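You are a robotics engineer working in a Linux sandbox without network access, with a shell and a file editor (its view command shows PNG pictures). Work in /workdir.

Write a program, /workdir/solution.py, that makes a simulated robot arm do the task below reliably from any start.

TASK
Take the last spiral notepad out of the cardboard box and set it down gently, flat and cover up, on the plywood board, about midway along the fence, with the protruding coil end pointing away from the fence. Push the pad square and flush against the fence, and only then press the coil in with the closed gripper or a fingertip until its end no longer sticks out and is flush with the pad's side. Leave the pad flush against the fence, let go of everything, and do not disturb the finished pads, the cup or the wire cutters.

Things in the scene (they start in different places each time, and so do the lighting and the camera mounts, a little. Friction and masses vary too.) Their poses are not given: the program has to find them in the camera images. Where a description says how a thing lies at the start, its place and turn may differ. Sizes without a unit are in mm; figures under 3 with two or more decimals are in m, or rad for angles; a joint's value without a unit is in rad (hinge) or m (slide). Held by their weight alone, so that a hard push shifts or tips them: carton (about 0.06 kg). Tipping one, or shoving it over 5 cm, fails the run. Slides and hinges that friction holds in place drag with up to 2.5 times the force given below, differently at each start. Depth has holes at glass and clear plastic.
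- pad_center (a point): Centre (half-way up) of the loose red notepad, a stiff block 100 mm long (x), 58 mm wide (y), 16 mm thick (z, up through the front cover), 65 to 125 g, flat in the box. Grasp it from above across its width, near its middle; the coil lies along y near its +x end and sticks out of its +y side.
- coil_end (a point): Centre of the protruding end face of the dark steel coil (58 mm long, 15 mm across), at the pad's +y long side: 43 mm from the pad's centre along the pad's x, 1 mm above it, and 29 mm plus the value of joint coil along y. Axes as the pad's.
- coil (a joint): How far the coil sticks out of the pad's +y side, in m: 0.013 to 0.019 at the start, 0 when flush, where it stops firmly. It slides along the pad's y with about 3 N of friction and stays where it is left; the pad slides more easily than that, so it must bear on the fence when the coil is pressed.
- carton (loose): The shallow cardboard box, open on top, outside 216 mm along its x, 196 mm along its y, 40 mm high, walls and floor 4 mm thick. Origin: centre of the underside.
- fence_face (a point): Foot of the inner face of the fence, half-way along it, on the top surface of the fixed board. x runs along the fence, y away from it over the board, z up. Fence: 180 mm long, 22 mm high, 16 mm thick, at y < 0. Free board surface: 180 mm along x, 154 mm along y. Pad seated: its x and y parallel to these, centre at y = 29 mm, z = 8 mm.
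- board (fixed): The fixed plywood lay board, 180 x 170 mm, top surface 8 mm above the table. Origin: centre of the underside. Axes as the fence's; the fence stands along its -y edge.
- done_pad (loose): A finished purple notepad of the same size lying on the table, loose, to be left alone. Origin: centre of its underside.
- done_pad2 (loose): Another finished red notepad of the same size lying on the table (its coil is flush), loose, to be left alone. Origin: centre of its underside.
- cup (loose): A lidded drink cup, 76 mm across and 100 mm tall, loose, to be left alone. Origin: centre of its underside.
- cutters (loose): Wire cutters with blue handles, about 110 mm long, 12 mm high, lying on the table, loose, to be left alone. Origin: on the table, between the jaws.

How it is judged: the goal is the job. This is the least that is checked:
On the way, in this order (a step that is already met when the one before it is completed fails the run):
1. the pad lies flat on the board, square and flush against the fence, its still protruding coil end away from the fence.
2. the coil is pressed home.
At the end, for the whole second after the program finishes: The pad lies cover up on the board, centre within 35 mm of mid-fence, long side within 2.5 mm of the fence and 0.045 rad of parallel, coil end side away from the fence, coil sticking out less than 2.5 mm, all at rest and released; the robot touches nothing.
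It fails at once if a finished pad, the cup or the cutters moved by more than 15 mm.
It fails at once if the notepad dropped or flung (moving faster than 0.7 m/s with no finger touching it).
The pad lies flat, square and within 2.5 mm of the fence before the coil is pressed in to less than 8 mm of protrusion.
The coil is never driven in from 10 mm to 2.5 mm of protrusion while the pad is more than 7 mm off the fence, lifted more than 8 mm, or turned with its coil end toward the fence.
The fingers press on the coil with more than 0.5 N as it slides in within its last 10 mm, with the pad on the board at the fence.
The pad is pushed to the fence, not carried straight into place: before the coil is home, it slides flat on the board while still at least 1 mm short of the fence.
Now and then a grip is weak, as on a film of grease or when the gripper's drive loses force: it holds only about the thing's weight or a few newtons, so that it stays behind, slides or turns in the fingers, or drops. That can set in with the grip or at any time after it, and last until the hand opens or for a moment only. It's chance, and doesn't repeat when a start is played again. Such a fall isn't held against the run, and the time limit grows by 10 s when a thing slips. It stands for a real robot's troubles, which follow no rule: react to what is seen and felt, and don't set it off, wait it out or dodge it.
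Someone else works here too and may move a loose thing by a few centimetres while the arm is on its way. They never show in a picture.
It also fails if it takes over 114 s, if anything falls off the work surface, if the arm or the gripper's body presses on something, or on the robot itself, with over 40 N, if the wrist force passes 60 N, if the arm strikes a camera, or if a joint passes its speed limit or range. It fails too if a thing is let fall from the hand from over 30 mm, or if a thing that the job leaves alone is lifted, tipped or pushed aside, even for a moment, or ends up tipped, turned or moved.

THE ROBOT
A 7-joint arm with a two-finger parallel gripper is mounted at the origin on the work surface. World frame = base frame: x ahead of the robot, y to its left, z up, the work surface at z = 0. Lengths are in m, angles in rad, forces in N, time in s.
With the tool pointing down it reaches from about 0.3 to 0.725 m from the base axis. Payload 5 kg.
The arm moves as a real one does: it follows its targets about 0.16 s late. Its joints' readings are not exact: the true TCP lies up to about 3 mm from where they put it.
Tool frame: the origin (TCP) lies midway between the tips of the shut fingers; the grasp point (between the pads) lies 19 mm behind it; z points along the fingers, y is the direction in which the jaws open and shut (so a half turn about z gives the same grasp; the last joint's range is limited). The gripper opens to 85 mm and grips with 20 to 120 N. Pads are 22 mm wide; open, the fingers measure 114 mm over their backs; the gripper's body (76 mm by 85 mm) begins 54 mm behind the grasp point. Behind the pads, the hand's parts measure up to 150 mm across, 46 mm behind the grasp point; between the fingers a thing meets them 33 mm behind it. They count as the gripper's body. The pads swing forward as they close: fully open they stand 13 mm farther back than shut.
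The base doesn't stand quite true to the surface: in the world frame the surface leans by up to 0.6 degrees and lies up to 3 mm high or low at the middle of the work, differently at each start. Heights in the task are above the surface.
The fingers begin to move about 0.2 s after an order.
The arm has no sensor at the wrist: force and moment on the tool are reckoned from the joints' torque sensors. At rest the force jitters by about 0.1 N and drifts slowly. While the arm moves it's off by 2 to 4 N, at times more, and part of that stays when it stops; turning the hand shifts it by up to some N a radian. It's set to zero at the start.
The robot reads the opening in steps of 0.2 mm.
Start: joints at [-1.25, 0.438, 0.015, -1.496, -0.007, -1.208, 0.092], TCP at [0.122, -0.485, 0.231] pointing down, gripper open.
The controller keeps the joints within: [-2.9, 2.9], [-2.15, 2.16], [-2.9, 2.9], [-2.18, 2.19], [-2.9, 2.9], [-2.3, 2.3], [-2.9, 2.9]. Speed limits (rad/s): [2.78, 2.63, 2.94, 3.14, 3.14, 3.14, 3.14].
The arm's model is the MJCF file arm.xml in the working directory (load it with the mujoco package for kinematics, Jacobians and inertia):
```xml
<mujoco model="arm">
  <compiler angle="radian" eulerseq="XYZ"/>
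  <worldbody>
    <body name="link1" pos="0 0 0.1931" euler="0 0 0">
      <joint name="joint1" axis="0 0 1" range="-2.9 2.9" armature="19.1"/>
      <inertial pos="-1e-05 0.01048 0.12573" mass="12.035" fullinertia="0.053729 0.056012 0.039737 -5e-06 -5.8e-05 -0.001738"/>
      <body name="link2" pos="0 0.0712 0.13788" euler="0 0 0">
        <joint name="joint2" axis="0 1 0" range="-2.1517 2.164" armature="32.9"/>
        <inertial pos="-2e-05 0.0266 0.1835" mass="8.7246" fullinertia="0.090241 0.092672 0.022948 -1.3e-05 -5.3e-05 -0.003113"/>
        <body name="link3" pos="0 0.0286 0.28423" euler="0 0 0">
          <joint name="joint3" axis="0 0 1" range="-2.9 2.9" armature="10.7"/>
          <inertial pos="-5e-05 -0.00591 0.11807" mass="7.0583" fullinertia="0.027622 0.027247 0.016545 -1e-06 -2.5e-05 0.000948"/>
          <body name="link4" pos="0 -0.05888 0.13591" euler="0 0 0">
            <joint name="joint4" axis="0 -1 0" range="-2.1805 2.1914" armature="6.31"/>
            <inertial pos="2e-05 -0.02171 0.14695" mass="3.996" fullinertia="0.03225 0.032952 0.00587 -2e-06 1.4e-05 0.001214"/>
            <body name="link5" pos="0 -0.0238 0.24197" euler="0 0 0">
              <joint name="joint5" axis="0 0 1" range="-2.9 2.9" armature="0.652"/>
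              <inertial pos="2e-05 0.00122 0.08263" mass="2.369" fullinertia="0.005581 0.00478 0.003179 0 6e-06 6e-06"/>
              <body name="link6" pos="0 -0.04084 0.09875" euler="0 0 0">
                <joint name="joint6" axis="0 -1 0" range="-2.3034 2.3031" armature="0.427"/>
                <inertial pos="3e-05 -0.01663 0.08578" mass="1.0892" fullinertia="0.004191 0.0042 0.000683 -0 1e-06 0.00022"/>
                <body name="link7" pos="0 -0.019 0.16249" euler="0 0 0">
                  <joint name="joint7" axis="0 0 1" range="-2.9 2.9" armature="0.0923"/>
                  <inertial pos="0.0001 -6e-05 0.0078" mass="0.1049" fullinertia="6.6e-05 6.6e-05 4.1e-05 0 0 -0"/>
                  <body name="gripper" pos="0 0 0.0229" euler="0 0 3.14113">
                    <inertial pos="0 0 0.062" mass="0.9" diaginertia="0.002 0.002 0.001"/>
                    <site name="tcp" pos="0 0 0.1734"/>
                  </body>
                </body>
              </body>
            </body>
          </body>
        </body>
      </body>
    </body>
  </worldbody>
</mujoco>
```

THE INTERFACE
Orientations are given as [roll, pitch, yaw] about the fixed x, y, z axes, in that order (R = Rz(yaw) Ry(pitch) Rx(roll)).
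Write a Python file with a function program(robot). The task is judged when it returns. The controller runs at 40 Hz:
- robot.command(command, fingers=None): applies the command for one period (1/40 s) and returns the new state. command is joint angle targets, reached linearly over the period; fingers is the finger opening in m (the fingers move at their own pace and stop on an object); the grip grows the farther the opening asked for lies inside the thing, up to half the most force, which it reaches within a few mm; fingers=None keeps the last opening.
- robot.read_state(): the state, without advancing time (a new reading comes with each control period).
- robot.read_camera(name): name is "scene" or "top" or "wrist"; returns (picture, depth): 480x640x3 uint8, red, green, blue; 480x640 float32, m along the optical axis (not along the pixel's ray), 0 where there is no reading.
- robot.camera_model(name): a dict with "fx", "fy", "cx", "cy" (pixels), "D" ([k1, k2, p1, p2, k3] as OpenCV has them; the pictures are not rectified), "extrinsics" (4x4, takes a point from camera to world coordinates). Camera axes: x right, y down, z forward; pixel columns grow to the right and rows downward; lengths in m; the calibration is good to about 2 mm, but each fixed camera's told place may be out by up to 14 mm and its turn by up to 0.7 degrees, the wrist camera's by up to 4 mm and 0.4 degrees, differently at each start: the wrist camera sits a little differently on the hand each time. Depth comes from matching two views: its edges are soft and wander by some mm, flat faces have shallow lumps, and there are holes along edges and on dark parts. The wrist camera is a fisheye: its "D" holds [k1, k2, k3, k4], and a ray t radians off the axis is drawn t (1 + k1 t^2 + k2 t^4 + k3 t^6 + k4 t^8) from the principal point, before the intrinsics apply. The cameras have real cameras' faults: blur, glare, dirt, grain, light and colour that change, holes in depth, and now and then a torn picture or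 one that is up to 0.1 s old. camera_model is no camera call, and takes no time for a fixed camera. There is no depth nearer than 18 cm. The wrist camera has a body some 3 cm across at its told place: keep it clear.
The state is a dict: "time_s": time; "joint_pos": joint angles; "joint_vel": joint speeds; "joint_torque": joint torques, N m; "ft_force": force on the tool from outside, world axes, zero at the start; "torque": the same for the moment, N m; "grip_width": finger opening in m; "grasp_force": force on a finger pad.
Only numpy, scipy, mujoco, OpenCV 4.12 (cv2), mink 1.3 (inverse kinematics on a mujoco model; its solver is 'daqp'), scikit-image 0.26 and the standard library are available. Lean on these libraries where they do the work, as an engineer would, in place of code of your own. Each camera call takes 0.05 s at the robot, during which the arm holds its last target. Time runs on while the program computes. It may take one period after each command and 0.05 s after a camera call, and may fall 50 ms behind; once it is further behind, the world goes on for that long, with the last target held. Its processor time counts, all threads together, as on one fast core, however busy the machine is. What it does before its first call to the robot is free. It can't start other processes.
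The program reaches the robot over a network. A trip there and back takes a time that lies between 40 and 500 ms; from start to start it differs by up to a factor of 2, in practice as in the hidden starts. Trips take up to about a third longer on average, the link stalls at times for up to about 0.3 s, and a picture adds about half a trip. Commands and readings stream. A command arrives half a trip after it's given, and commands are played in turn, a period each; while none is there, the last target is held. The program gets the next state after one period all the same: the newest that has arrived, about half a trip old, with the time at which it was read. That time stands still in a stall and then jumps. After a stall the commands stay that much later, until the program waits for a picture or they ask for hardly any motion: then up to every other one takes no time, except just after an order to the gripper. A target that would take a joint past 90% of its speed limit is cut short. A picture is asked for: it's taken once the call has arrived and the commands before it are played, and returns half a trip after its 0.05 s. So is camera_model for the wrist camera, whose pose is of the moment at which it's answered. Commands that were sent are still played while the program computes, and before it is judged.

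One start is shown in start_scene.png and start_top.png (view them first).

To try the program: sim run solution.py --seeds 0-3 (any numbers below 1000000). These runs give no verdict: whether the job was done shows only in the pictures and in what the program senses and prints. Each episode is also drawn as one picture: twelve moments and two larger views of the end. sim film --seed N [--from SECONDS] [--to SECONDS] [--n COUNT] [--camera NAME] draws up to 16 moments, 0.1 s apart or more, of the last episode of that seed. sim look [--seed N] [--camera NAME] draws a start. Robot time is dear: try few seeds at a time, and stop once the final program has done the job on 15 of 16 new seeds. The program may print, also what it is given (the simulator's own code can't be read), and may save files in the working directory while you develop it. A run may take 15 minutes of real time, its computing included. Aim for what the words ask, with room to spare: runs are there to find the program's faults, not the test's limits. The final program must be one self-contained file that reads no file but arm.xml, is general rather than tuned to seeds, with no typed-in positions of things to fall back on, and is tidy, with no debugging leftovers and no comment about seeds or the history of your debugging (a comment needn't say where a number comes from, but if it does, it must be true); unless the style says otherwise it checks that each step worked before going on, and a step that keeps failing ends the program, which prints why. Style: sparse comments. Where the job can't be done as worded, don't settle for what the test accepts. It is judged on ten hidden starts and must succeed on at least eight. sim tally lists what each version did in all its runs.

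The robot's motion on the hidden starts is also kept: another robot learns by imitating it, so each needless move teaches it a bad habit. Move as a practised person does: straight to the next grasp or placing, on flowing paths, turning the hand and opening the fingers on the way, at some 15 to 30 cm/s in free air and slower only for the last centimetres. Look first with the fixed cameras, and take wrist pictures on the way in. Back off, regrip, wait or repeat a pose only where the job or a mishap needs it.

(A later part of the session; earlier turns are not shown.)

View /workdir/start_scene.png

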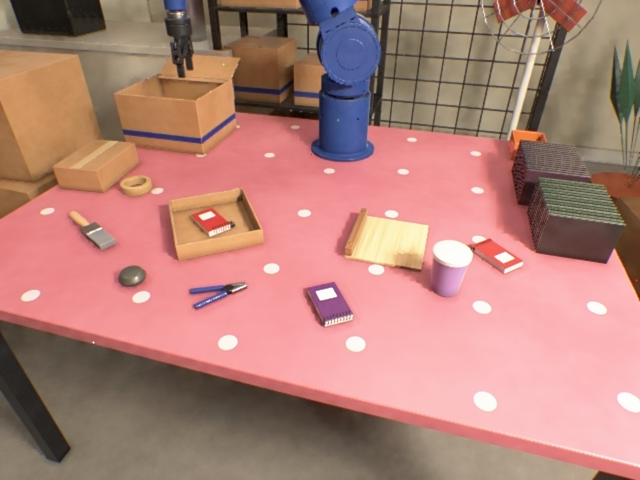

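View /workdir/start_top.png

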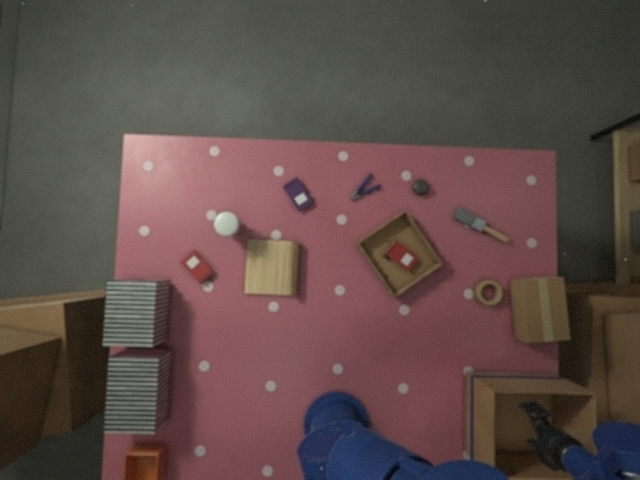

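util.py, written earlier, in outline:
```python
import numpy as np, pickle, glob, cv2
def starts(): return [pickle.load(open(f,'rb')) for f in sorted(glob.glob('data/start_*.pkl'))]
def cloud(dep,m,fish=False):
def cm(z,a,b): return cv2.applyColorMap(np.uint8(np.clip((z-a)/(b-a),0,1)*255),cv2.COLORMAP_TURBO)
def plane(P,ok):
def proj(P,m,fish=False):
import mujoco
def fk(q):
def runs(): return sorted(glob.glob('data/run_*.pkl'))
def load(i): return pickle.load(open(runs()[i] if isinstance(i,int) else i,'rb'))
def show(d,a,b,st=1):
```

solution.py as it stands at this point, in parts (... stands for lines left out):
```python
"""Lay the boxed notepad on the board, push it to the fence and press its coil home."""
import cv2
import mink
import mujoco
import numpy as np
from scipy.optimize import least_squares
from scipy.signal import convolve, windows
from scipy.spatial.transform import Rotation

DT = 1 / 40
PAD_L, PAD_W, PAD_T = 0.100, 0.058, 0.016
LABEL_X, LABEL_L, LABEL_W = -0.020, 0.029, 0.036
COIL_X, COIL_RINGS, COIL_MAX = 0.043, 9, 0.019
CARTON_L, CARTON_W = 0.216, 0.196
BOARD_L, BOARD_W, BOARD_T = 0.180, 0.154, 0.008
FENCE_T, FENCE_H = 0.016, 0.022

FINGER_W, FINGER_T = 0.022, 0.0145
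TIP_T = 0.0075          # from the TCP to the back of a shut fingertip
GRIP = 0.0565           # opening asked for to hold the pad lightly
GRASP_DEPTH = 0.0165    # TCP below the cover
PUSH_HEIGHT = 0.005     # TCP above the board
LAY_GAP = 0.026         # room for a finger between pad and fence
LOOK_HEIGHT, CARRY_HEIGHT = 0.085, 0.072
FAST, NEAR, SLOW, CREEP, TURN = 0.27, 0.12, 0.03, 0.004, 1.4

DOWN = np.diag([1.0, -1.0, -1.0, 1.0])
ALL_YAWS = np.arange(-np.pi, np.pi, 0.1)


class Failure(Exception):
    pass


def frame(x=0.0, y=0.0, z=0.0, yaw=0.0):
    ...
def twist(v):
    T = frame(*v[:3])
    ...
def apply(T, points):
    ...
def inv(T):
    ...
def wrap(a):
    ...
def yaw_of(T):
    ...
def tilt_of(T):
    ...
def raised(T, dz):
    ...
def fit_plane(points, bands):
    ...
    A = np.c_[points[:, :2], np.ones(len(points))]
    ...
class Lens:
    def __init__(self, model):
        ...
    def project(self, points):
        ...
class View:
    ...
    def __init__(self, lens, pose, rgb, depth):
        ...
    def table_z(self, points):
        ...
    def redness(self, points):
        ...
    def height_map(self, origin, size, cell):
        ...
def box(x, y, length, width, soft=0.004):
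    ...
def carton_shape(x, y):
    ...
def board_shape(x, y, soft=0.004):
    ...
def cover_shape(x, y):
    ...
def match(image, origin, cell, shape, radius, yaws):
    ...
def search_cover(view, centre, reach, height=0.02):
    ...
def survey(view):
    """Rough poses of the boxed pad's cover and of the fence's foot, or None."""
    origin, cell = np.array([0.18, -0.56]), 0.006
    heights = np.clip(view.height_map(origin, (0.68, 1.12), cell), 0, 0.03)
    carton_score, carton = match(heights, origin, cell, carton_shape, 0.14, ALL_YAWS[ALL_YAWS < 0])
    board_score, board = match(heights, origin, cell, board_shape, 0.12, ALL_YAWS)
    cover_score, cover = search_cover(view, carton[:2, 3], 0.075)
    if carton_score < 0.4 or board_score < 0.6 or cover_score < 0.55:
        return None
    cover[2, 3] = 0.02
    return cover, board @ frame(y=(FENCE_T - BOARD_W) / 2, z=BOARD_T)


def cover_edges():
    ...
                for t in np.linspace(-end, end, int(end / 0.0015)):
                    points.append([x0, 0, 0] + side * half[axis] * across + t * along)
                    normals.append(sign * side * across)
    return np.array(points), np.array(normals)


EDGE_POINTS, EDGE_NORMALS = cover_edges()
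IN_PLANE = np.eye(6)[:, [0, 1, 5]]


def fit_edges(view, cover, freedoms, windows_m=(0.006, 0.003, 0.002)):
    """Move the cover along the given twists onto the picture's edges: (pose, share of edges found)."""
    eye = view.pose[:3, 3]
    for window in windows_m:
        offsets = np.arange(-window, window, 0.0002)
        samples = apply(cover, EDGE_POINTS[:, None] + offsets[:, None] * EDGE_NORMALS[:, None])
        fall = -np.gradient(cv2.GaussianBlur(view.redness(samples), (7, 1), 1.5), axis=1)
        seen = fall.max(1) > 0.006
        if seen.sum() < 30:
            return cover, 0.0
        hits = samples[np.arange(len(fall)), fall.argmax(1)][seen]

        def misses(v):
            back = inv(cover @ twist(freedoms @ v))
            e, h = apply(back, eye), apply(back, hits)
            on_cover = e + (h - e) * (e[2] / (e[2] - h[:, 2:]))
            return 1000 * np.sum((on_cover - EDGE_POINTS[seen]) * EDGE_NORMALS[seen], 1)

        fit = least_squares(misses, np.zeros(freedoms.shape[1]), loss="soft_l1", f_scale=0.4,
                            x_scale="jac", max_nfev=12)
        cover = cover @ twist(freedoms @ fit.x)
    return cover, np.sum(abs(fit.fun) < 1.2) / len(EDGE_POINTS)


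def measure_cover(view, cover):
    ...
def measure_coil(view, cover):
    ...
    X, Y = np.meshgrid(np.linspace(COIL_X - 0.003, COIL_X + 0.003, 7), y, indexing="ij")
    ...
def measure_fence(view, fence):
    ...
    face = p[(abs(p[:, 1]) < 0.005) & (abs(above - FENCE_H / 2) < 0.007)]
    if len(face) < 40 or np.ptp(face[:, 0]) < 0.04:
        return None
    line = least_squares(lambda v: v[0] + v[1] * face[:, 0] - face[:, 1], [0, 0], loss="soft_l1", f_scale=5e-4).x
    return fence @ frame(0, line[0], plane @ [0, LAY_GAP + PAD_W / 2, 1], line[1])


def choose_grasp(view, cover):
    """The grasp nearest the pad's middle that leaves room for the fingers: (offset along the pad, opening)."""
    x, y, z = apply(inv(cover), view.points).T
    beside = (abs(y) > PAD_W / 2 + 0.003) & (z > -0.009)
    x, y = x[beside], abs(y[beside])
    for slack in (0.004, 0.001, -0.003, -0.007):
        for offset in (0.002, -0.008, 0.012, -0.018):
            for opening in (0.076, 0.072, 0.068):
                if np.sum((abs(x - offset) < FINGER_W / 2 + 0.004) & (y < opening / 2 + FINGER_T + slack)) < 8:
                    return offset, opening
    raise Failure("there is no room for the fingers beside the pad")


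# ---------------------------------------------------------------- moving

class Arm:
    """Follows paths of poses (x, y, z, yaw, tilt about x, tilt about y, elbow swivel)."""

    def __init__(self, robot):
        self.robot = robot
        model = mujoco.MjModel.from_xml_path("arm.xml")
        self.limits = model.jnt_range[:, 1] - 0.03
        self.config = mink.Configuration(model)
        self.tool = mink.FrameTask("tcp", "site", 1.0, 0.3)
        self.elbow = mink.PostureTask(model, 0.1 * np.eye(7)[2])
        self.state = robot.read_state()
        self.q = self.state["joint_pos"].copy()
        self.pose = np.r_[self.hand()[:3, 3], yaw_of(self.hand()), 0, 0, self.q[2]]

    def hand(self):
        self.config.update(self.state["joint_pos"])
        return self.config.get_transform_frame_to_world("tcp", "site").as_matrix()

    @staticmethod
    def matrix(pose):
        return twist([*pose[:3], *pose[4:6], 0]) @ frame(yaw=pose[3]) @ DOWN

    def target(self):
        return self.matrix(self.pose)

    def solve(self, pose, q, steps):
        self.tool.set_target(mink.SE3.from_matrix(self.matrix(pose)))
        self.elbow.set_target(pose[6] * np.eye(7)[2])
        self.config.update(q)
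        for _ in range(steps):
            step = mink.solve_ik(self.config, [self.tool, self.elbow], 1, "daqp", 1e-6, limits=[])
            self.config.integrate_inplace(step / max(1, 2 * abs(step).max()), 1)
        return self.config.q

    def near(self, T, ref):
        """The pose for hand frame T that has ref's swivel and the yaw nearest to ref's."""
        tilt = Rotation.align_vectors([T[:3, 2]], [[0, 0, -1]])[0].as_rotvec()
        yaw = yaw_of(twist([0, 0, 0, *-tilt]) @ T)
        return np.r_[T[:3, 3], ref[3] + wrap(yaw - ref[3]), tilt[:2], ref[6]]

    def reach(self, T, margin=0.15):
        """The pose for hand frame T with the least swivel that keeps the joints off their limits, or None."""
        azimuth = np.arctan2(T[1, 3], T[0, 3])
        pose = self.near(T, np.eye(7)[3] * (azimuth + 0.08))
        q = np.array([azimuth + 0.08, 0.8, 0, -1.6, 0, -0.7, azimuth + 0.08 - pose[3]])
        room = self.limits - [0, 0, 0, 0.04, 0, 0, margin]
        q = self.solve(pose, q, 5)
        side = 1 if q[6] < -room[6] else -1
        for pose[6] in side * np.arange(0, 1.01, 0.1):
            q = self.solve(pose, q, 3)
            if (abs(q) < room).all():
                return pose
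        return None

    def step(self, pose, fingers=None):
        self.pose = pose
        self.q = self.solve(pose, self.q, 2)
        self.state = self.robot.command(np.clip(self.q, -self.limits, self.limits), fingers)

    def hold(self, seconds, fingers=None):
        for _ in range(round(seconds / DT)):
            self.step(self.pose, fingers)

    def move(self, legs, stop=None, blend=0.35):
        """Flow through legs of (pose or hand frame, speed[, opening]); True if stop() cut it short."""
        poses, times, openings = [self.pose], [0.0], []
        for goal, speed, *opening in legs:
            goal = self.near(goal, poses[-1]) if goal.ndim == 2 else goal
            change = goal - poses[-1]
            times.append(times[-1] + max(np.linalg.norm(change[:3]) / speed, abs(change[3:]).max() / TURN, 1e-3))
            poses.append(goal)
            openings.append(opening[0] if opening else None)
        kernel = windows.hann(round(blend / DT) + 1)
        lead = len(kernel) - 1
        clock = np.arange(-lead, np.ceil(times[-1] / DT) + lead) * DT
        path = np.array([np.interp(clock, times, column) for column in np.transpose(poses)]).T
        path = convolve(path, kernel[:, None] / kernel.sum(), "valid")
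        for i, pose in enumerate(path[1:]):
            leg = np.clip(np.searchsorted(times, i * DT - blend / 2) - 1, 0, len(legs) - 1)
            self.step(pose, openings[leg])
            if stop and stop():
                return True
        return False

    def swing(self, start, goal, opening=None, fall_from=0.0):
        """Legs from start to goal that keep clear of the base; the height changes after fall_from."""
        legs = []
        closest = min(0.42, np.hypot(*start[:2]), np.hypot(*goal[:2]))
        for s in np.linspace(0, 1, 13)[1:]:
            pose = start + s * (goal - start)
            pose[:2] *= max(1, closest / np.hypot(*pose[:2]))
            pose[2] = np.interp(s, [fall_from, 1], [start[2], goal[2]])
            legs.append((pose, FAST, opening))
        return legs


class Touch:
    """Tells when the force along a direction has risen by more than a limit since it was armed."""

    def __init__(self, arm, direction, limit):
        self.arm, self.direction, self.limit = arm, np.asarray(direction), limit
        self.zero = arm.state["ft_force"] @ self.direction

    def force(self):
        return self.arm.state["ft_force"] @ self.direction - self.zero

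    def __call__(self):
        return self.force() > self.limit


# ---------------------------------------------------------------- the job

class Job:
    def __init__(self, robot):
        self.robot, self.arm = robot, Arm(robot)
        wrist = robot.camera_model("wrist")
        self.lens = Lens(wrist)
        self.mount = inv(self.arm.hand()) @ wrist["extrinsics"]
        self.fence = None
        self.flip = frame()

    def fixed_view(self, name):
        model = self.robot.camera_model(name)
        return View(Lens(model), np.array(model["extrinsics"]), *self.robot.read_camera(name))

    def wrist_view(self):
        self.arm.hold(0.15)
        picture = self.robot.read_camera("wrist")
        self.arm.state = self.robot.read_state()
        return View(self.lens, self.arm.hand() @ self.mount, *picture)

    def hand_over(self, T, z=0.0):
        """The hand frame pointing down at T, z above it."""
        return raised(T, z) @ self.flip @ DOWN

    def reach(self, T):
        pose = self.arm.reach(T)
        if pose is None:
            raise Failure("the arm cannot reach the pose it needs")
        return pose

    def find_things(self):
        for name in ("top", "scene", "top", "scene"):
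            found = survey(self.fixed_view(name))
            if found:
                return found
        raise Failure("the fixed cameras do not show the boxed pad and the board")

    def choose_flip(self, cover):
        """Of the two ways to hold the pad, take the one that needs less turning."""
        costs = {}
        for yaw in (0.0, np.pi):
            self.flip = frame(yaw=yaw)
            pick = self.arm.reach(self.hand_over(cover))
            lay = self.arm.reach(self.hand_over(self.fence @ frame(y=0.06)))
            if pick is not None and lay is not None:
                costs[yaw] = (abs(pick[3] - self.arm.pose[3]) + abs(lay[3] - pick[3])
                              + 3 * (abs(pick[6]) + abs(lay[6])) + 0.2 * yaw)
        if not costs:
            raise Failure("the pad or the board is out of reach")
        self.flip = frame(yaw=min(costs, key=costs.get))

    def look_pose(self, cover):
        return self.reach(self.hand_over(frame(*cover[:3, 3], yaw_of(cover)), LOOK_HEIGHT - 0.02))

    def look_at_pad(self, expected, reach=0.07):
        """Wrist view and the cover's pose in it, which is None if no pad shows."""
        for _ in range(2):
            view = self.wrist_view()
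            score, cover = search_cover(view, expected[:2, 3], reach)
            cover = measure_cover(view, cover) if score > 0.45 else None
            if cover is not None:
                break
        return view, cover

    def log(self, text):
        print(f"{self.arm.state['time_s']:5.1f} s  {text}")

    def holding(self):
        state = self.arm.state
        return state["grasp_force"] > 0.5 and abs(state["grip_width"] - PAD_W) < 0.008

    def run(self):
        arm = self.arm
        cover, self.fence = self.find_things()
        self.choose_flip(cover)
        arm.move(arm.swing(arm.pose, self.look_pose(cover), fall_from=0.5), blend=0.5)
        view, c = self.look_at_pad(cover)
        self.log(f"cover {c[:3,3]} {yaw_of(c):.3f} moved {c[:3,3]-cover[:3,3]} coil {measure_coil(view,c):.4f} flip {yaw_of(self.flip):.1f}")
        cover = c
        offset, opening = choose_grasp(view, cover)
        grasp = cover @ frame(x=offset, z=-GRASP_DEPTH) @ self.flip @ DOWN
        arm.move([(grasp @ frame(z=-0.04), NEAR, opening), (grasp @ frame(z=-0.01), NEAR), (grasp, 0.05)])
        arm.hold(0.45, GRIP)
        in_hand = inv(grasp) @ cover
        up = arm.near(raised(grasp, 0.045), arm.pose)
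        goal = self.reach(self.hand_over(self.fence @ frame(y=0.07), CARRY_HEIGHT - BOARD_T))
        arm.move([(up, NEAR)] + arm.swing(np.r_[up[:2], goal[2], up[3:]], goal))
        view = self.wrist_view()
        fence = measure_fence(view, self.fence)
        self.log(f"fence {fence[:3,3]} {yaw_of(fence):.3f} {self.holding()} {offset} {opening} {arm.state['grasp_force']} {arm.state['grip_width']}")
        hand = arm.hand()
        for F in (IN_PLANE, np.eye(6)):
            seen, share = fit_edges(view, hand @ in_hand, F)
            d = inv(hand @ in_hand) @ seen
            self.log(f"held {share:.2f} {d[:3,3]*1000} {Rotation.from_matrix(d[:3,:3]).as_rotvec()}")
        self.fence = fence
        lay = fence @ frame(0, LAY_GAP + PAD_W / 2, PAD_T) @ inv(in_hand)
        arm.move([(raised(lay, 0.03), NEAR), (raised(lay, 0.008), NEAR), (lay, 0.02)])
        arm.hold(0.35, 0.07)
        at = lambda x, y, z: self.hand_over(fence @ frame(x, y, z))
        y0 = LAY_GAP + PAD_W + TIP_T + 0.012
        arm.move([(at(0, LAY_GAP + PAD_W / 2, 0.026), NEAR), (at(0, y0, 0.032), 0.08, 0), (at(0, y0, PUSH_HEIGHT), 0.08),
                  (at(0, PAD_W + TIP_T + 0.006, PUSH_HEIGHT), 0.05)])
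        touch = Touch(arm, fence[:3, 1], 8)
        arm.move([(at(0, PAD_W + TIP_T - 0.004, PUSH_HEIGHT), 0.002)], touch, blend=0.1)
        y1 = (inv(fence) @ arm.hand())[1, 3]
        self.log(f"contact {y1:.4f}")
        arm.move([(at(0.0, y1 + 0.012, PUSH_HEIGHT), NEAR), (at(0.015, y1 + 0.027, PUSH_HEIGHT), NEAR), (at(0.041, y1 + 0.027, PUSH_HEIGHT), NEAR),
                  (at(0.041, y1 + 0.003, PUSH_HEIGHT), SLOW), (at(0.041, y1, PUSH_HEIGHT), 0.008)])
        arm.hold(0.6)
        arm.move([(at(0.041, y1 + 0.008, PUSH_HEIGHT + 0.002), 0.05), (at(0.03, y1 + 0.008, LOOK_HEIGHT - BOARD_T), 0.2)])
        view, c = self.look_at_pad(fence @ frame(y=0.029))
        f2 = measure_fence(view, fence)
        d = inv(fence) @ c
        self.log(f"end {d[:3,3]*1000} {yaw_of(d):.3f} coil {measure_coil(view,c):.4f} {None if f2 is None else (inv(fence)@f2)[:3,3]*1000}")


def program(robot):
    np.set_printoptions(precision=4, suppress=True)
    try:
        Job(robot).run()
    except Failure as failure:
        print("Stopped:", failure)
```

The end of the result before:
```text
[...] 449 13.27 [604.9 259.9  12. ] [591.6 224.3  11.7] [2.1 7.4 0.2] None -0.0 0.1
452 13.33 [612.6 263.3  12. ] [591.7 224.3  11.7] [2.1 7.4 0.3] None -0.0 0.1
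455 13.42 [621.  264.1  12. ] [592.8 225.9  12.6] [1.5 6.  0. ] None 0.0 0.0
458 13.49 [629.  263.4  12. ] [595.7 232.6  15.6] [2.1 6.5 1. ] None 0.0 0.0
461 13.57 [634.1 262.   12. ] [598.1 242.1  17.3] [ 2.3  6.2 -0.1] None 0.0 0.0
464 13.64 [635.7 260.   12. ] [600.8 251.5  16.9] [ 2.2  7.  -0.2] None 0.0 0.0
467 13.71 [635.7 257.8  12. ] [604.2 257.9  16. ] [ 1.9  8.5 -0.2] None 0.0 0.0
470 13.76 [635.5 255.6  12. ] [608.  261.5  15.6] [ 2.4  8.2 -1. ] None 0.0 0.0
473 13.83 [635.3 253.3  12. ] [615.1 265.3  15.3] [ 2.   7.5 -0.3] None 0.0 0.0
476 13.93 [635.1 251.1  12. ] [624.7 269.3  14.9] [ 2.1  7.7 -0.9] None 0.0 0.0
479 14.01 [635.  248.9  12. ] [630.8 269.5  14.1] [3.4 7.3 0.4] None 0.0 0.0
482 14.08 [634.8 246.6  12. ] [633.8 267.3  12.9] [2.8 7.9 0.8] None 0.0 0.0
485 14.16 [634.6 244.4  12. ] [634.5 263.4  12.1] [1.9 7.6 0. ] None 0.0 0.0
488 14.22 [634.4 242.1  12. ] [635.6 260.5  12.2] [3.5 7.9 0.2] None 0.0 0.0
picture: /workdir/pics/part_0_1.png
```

```bash
cd /workdir; cat > t5.py <<'E'
from util import *
from scipy.signal import lfilter
from scipy.optimize import least_squares
img=np.full((1200,1800,3),255,np.uint8)
for col,(k,seg) in enumerate([(3,1),(3,2),(4,2)]):
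  d=load(k);L=d['log'];cuts=[p[4] for p in d['pics']];a,b=cuts[seg],cuts[seg+1]
  Q=np.array([l[0] for l in L[a:b]]);M=np.array([l[2]['joint_pos'] for l in L[a:b]]);t=np.array([l[2]['time_s'] for l in L[a:b]])
  tc=np.arange(len(t))*.025;off=np.median(t-tc);tt=np.arange(0,tc[-1],.005)
  def mod(j,v):
    u=np.interp(tt,tc,Q[:,j]-Q[0,j]);al=np.exp(-.005/v[1]);u=lfilter([1-al],[1,-al],u)
    return np.interp(t-off-v[0],tt,u)+Q[0,j]
  v=least_squares(lambda v:mod(6,v)-M[:,6],[.4,.09]).x;print(v)
  for r,j in enumerate((0,1,3,5)):
    m=mod(j,v);e=M[:,j]-m;x=col*600+(t-t[0])/(t[-1]-t[0])*590;y0=150+300*r
    cv2.line(img,(col*600,y0),(col*600+590,y0),(0,0,0))
    cv2.polylines(img,[np.c_[x,y0-e*1e4].astype(np.int32)],False,(0,0,255),2)
    cv2.polylines(img,[np.c_[x,y0-np.gradient(m)/np.maximum(np.gradient(t),.005)*300].astype(np.int32)],False,(255,0,0))
  print(t[-1]-t[0])
cv2.imwrite('m.png',img)
E
python t5.py
```

View /workdir/m.png

```text
[0.4067 0.0993]
4.033399999999999
[0.4378 0.0804]
7.658400000000002
[0.4683 0.0771]
8.958300000000001
```

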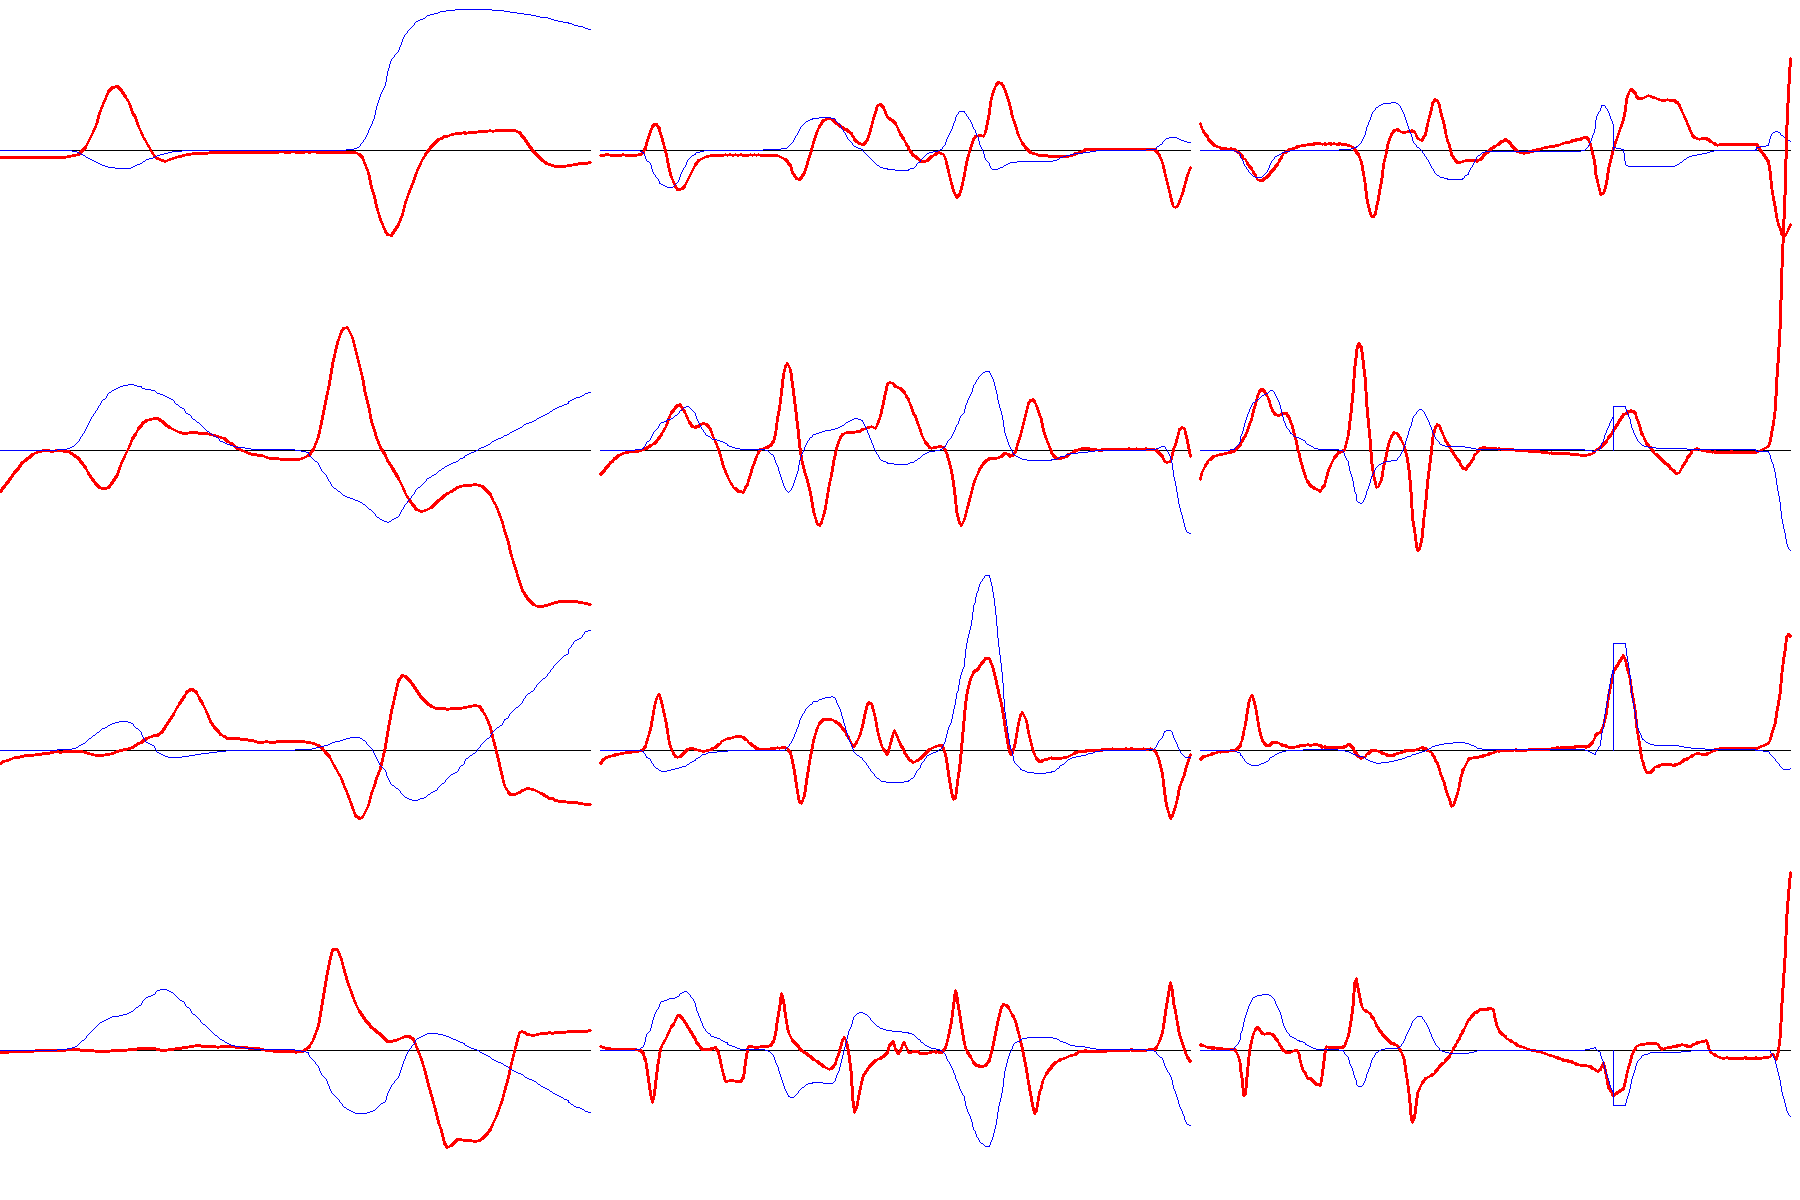

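```bash
cd /workdir; python - <<'E'
s=open('solution.py').read()
a=s.index('FINGER_W, FINGER_T'); b=s.index('DOWN = ')
s=s[:a]+'''FINGER_W, FINGER_T = 0.022, 0.0145
TIP_T = 0.012           # from the TCP to the back of a shut finger, where it meets the pad
GRIP = 0.0568           # opening asked for to hold the pad lightly
RELEASE = 0.070
PUSH_HEIGHT = 0.007     # TCP above the board
LAY_GAP = 0.026         # room for a finger between pad and fence
LOOK_HEIGHT = 0.065     # TCP above the cover
CARRY_HEIGHT = 0.065    # TCP above the board
FAST, NEAR, SLOW, TURN = 0.27, 0.12, 0.03, 1.4
ATTEMPTS = 5

'''+s[b:]

a=s.index('def choose_grasp'); b=s.index('# ---------------------------------------------------------------- moving')
s=s[:a]+'''def measure_held(view, cover):
    """Pose of the held pad's cover, which may have slid or turned in the fingers, and whether it has."""
    seen, share = fit_edges(view, cover, IN_FINGERS)
    change = inv(cover) @ seen
    if share > 0.6 and tilt_of(change) < 0.06 and abs(change[2, 3]) < 0.005:
        return fit_edges(view, cover, IN_PLANE)[0], False
    pivot = frame(z=-PAD_T / 2)
    fits = [fit_edges(view, cover @ pivot @ twist([0, 0, sag, 0, pitch, 0]) @ inv(pivot), IN_FINGERS)
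            for pitch in np.arange(-0.9, 0.91, 0.18) for sag in (0, -0.006)]
    seen, share = max(fits, key=lambda fit: fit[1])
    return (seen if share > 0.5 else None), True


def choose_grasp(view, cover):
    """The grasp nearest the pad's middle that leaves room for the fingers: (frame with z up, opening)."""
    roll = np.arctan2(cover[2, 1], cover[2, 2])
    points = view.points[np.linalg.norm(view.points - cover[:3, 3], axis=1) < 0.09]
    on_pad = (abs(apply(inv(cover), points)[:, :2]) < [PAD_L / 2 + 0.003, PAD_W / 2 + 0.003]).all(1)
    points = points[~on_pad]
    for slack, depth, unroll, offset, opening in itertools.product(
            (0.004, 0.001, -0.003, -0.007), (0.0165, 0.013), (0, 0.5, 1),
            (0.002, -0.008, 0.012, -0.018), (0.076, 0.072, 0.068)):
        grasp = cover @ twist([offset, 0, -PAD_T / 2, -unroll * roll, 0, 0]) @ frame(z=PAD_T / 2 - depth)
        x, y, z = apply(inv(grasp), points).T
        if np.sum((abs(x) < FINGER_W / 2 + 0.004) & (abs(y) < opening / 2 + FINGER_T + slack) & (z > 0.004)) < 8:
            return grasp, opening
    raise Failure("there is no room for the fingers beside the pad")


'''+s[b:]
s=s.replace('IN_PLANE = np.eye(6)[:, [0, 1, 5]]\n','IN_PLANE = np.eye(6)[:, [0, 1, 5]]\nIN_FINGERS = np.eye(6)[:, [0, 1, 2, 4, 5]]\n')
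s=s.replace('import cv2\n','import itertools\n\nimport cv2\n')

a=s.index('        for i, pose in enumerate(path[1:]):'); b=s.index('    def swing')
s=s[:a]+'''        i, rate, stopped = 0.0, 1.0, False
        while i < len(path) - 1 and rate > 0:
            i = min(i + rate, len(path) - 1)
            leg = np.clip(np.searchsorted(times, i * DT - blend / 2) - 1, 0, len(legs) - 1)
            self.step(np.array([np.interp(i, np.arange(len(path)), column) for column in path.T]), openings[leg])
            stopped = stopped or bool(stop and stop())
            if stopped:
                rate -= 1.5 * DT / blend
        return stopped

    def feel(self, direction, speed, distance, limit):
        """Creep along direction until it is resisted by limit newtons; False if it never is."""
        zero = np.median(self.forces, axis=0)
        start, gone, waited = self.pose, 0.0, 0.0
        while (zero - self.state["ft_force"]) @ direction < limit:
            if gone >= distance:
                waited += DT
                if waited > 0.8:
                    return False
            elif self.stale < 3:
                gone += speed * DT
            self.step(start + np.r_[gone * direction, 0, 0, 0, 0])
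        return True

'''+s[b:]
s=s.replace('''        self.state = self.robot.command(np.clip(self.q, -self.limits, self.limits), fingers)
''','''        state = self.robot.command(np.clip(self.q, -self.limits, self.limits), fingers)
        self.stale = self.stale + 1 if state["time_s"] == self.state["time_s"] else 0
        self.state = state
        self.forces.append(state["ft_force"])
''')
s=s.replace('''        self.q = self.state["joint_pos"].copy()
''','''        self.q = self.state["joint_pos"].copy()
        self.forces = collections.deque(maxlen=12)
        self.stale = 0
''').replace('import itertools','import collections\nimport itertools')

a=s.index('    def swing'); 
s=s[:a]+'''    @staticmethod
    def swing(start, goal, opening=None, fall_from=0.0):
        """Legs from start to goal that keep clear of the base and arrive softly."""
        length = max(np.linalg.norm(goal[:2] - start[:2]), 0.05)
        closest = min(0.42, np.hypot(*start[:2]), np.hypot(*goal[:2]))
        legs = []
        for s in [*np.linspace(0, 1 - 0.012 / length, 13)[1:], 1.0]:
            pose = start + s * (goal - start)
            pose[:2] *= max(1, closest / np.hypot(*pose[:2]))
            pose[2] = np.interp(s, [fall_from, 1], [start[2], goal[2]])
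            legs.append((pose, FAST if s < 1 else 0.07, opening))
        return legs


# ---------------------------------------------------------------- the job

class Job:
    def __init__(self, robot):
        self.robot, self.arm = robot, Arm(robot)
        wrist = robot.camera_model("wrist")
        self.lens = Lens(wrist)
        self.mount = inv(self.arm.hand()) @ wrist["extrinsics"]
        self.fence = None
        self.flip = frame()
        self.empty_for = 0

    def log(self, text):
        print(f"{self.arm.state['time_s']:5.1f} s  {text}")

    def fixed_view(self, name):
        model = self.robot.camera_model(name)
        return View(Lens(model), np.array(model["extrinsics"]), *self.robot.read_camera(name))

    def wrist_view(self, settle=0.3):
        self.arm.hold(settle)
        picture = self.robot.read_camera("wrist")
        self.arm.state = self.robot.read_state()
        return View(self.lens, self.arm.hand() @ self.mount, *picture)

    def hand_at(self, T):
        """The hand frame that points down T's z axis."""
        return T @ self.flip @ DOWN

    def at_fence(self, x, y, z):
        return self.hand_at(self.fence @ frame(x, y, z))

    def reach(self, T):
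        pose = self.arm.reach(T)
        if pose is None:
            raise Failure("the arm cannot reach the pose it needs")
        return pose

    def find_things(self):
        for name in ("top", "scene", "top", "scene"):
            found = survey(self.fixed_view(name))
            if found:
                return found
        raise Failure("the fixed cameras do not show the boxed pad and the board")

    def choose_flip(self, cover):
        """Of the two ways to hold the pad, take the one that needs less turning."""
        costs = {}
        for yaw in (0.0, np.pi):
            self.flip = frame(yaw=yaw)
            pick = self.arm.reach(self.hand_at(frame(*cover[:3, 3], yaw_of(cover))))
            lay = self.arm.reach(self.at_fence(0, 0.06, 0))
            if pick is not None and lay is not None:
                costs[yaw] = (abs(pick[3] - self.arm.pose[3]) + abs(lay[3] - pick[3])
                              + 3 * (abs(pick[6]) + abs(lay[6])) + 0.2 * yaw)
        if not costs:
            raise Failure("the pad or the board is out of reach")
        self.flip = frame(yaw=min(costs, key=costs.get))

    def look_pose(self, cover):
        return self.reach(self.hand_at(raised(frame(*cover[:3, 3], yaw_of(cover)), LOOK_HEIGHT)))

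    def see_pad(self, around, reach):
        """A wrist view and the cover's pose in it, or None."""
        for settle in (0.3, 0.0):
            view = self.wrist_view(settle)
            score, cover = search_cover(view, around, reach)
            cover = measure_cover(view, cover) if score > 0.45 else None
            if cover is not None:
                return view, cover
        return None

    def find_pad(self, around, reach=0.07):
        """Look from where the hand is; failing that, ask the fixed cameras where to look."""
        found = self.see_pad(around, reach)
        for name in ("scene", "top"):
            if found:
                break
            score, cover = search_cover(self.fixed_view(name), around, 0.14)
            if score > 0.5:
                self.choose_flip(cover)
                self.arm.move(self.arm.swing(self.arm.pose, self.look_pose(cover), 0.085))
                found = self.see_pad(cover[:2, 3], 0.07)
        if not found:
            raise Failure("the pad is not to be seen lying cover up")
        return found

    def lost(self):
        state = self.arm.state
        empty = state["grip_width"] < PAD_W + 0.001 and state["grasp_force"] < 0.25
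        self.empty_for = self.empty_for + 1 if empty else 0
        if self.empty_for == 1:
            self.lost_at = self.arm.hand()
        return self.empty_for >= 4

    def recover(self):
        """Find the pad again after it has left the fingers."""
        self.log("the pad has slipped out of the fingers")
        arm = self.arm
        start = arm.pose.copy()
        start[2] = max(start[2], self.fence[2, 3] + CARRY_HEIGHT)
        goal = arm.near(frame(*self.lost_at[:2, 3], self.fence[2, 3] + 0.095, yaw_of(self.lost_at)) @ DOWN, start)
        arm.move([(start, NEAR, 0.085)] + arm.swing(start, goal))
        view, cover = self.find_pad(goal[:2], 0.12)
        if self.laid(cover):
            return view, cover
        self.choose_flip(cover)
        goal = self.look_pose(cover)
        if np.linalg.norm(goal[:2] - arm.pose[:2]) < 0.04 and abs(goal[3] - arm.pose[3]) < 0.5:
            return view, cover
        arm.move(arm.swing(arm.pose, goal))
        return self.find_pad(cover[:2, 3])

    def pick(self, view, cover):
        """Grasp the pad; returns the cover's pose in the hand."""
        grasp, opening = choose_grasp(view, cover)
        grasp = self.hand_at(grasp)
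        self.arm.move([(grasp @ frame(z=-0.04), NEAR, opening), (grasp @ frame(z=-0.012), NEAR), (grasp, 0.04)])
        self.arm.hold(0.3, GRIP)
        self.empty_for = 0
        return inv(grasp) @ cover

    def carry(self):
        """Lift the pad clear of the carton and bring it over the board; False if it is lost."""
        arm = self.arm
        goal = self.reach(self.at_fence(0, 0.07, CARRY_HEIGHT))
        up, top = arm.pose.copy(), arm.pose.copy()
        up[2] += 0.05
        top[2] = max(goal[2], up[2])
        return not arm.move([(up, NEAR)] + arm.swing(top, goal), self.lost)

    def sight_board(self, in_hand):
        """Measure the fence and the held pad in one picture; returns (cover in hand, slipped), or None if lost."""
        for settle in (0.3, 0.0, 0.0):
            view = self.wrist_view(settle)
            self.lost()
            if self.empty_for:
                return None
            hand = self.arm.hand()
            fence = measure_fence(view, self.fence)
            seen, slipped = measure_held(view, hand @ in_hand)
            if fence is not None and seen is not None:
                # The jaws centre the pad, so any sideways offset seen is the camera mount's.
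                shift = frame(y=-np.clip((inv(hand) @ seen)[1, 3], -0.005, 0.005))
                self.mount = shift @ self.mount
                self.fence = hand @ shift @ inv(hand) @ fence
                self.log(f"DBG held {(inv(hand @ in_hand) @ seen)[:3,3]*1000} {tilt_of(inv(hand @ in_hand) @ seen):.3f} v {abs(self.arm.state['joint_vel']).max():.3f}")
                return (shift @ inv(hand) @ seen, True) if slipped else (in_hand, False)
        raise Failure("the wrist camera cannot make out the " + ("fence" if fence is None else "held pad"))

    def lay(self, in_hand, slipped):
        """Set the pad down short of the fence and let go; returns where its cover lies, or None if it is lost."""
        arm = self.arm
        cover = self.fence @ frame(0, LAY_GAP + PAD_W / 2, PAD_T)
        hand = cover @ inv(in_hand)
        doubt = 0.005 if slipped else 0.001
        if arm.move([(raised(hand, 0.03), NEAR), (raised(hand, 0.008 + doubt), 0.08), (raised(hand, doubt), 0.02)],
                    self.lost):
            return None
        touched = arm.feel(np.array([0, 0, -1.0]), 0.0015, 2 * doubt + 0.002, 3.5)
        self.lost()
        if self.empty_for:
            return None
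        self.log("the pad is on the board" if touched else "the pad is lowered, but no touch was felt")
        self.log(f"DBG dz {1000*(arm.hand()[2,3]-hand[2,3]):.1f}")
        arm.hold(0.15, RELEASE)
        return cover if touched and not slipped else self.inspect(raised(hand, LOOK_HEIGHT + PAD_T))[1]

    def laid(self, cover):
        """Whether the pad lies on the board so that a push will seat it."""
        pad = inv(self.fence) @ cover
        x, y, z = pad[:3, 3]
        return abs(x) < 0.025 and 0.02 < y < 0.11 and abs(z - PAD_T) < 0.005 and abs(yaw_of(pad)) < 0.35

    def push(self, cover):
        """Push the pad to the fence; returns the TCP's distance from the fence there, or None if it jams early."""
        arm = self.arm
        pad = inv(self.fence) @ cover
        x, seated = pad[0, 3], PAD_W + TIP_T
        behind = pad[1, 3] + PAD_W / 2 + TIP_T + 0.008 + 0.03 * abs(yaw_of(pad))
        here = apply(inv(self.fence), arm.pose[:3])
        legs = [(self.at_fence(*here[:2], 0.024), NEAR)] if here[2] < 0.024 else []
        arm.move(legs + [(self.at_fence(x, behind, 0.03), 0.09, 0.0),
                         (self.at_fence(x, behind, PUSH_HEIGHT + 0.004), 0.06),
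                         (self.at_fence(x, behind - 0.008, PUSH_HEIGHT), SLOW),
                         (self.at_fence(x, seated + 0.003, PUSH_HEIGHT), SLOW)])
        touched = arm.feel(-self.fence[:3, 1], 0.004, 0.009, 7.0)
        y = apply(inv(self.fence), arm.hand()[:3, 3])[1]
        self.log(f"the push ends {1000 * (y - seated):+.1f} mm from where the fence should stop it")
        return y if touched and abs(y - seated) < 0.005 else None

    def press(self, x, flush):
        """Go round the coil's end and drive it in until the finger is back at the pad's side."""
        coil, clear = x + COIL_X - 0.002, flush + COIL_MAX + 0.007
        self.arm.move([(self.at_fence(x, flush + 0.01, PUSH_HEIGHT + 0.002), 0.08),
                       (self.at_fence(x + 0.012, clear, PUSH_HEIGHT + 0.004), 0.08),
                       (self.at_fence(coil, clear, PUSH_HEIGHT + 0.003), 0.08),
                       (self.at_fence(coil, clear - 0.007, PUSH_HEIGHT), SLOW),
                       (self.at_fence(coil, flush + 0.003, PUSH_HEIGHT), SLOW),
                       (self.at_fence(coil, flush - 0.001, PUSH_HEIGHT), 0.01)])
        self.arm.hold(0.2)

    def inspect(self, back_off):
        """Draw back and up, and look at the pad."""
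        x, y, z = apply(inv(self.fence), self.arm.pose[:3])
        self.arm.move([(self.at_fence(x, y + back_off, z + 0.006), 0.05),
                       (self.at_fence(x, y + back_off, LOOK_HEIGHT + 0.006), 0.2),
                       (self.at_fence(x, y + back_off, LOOK_HEIGHT + 0.014), 0.06)])
        return self.find_pad(apply(self.fence, np.array([0, PAD_W, 0]))[:2])

    def finished(self, view, cover):
        fence = measure_fence(view, self.fence)
        if fence is not None:
            self.fence = fence
        pad = inv(self.fence) @ cover
        gap, skew, coil = pad[1, 3] - PAD_W / 2, yaw_of(pad), measure_coil(view, cover)
        self.log(f"seen: {1000 * pad[0, 3]:+.1f} mm along the fence, gap {1000 * gap:.1f} mm, "
                 f"skew {skew:+.3f} rad, coil out {1000 * coil:.1f} mm")
        return self.laid(cover) and gap < 0.0018 and abs(skew) < 0.03 and coil < 0.0018

    def transfer(self, view, cover):
        """Move the pad onto the board; returns where its cover should lie, or None if it was lost."""
        in_hand = self.pick(view, cover)
        held = self.sight_board(in_hand) if self.carry() else None
        return self.lay(*held) if held else None

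    def run(self):
        arm = self.arm
        cover, self.fence = self.find_things()
        self.choose_flip(cover)
        arm.move(arm.swing(arm.pose, self.look_pose(cover), fall_from=0.5), blend=0.5)
        c0 = cover
        view, cover = self.find_pad(cover[:2, 3])
        self.log(f"DBG moved {1000*(cover[:3,3]-c0[:3,3])} coil {measure_coil(view,cover):.4f} flip {yaw_of(self.flip):.1f} v {abs(self.arm.state['joint_vel']).max():.3f}")
        for _ in range(ATTEMPTS):
            if not self.laid(cover):
                cover = self.transfer(view, cover)
                if cover is None:
                    view, cover = self.recover()
                    continue
            flush = self.push(cover)
            if flush is not None:
                self.press((inv(self.fence) @ cover)[0, 3], flush)
            view, cover = self.inspect(0.008)
            if self.finished(view, cover):
                self.log("done")
                return
        raise Failure(f"the job is not done after {ATTEMPTS} attempts")


def program(robot):
    np.set_printoptions(precision=1, suppress=True)
    try:
        Job(robot).run()
    except Failure as failure:
        print("Stopped:", failure)
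'''
s=s.replace("return cover if touched and not slipped else self.inspect(raised(hand, LOOK_HEIGHT + PAD_T))[1]","return cover")
open('solution.py','w').write(s)
E
python -c "
from util import *
import solution as S
R=[]
for k in (3,4):
  im,dep,m,T,st=list(wviews(load(k)))[-1];V=S.View(S.Lens(m),m['extrinsics'],im,dep)
  c=S.measure_cover(V,S.search_cover(V,T[:2,3],.1)[1]);print(S.measure_coil(V,c))
  X,Y=np.mgrid[-.06:.06:.0002,-.06:.06:.0002]
  P=S.apply(c,np.stack([X,Y,0*X],-1));o=cv2.remap(im,proj(P,m,True),None,cv2.INTER_CUBIC)
  R.append(np.hstack([o[...,::-1],cm(V.redness(P),0,.6)]))
cv2.imwrite('m.png',np.vstack(R))"
```

View /workdir/m.png

```text
0.01725
-0.002
```

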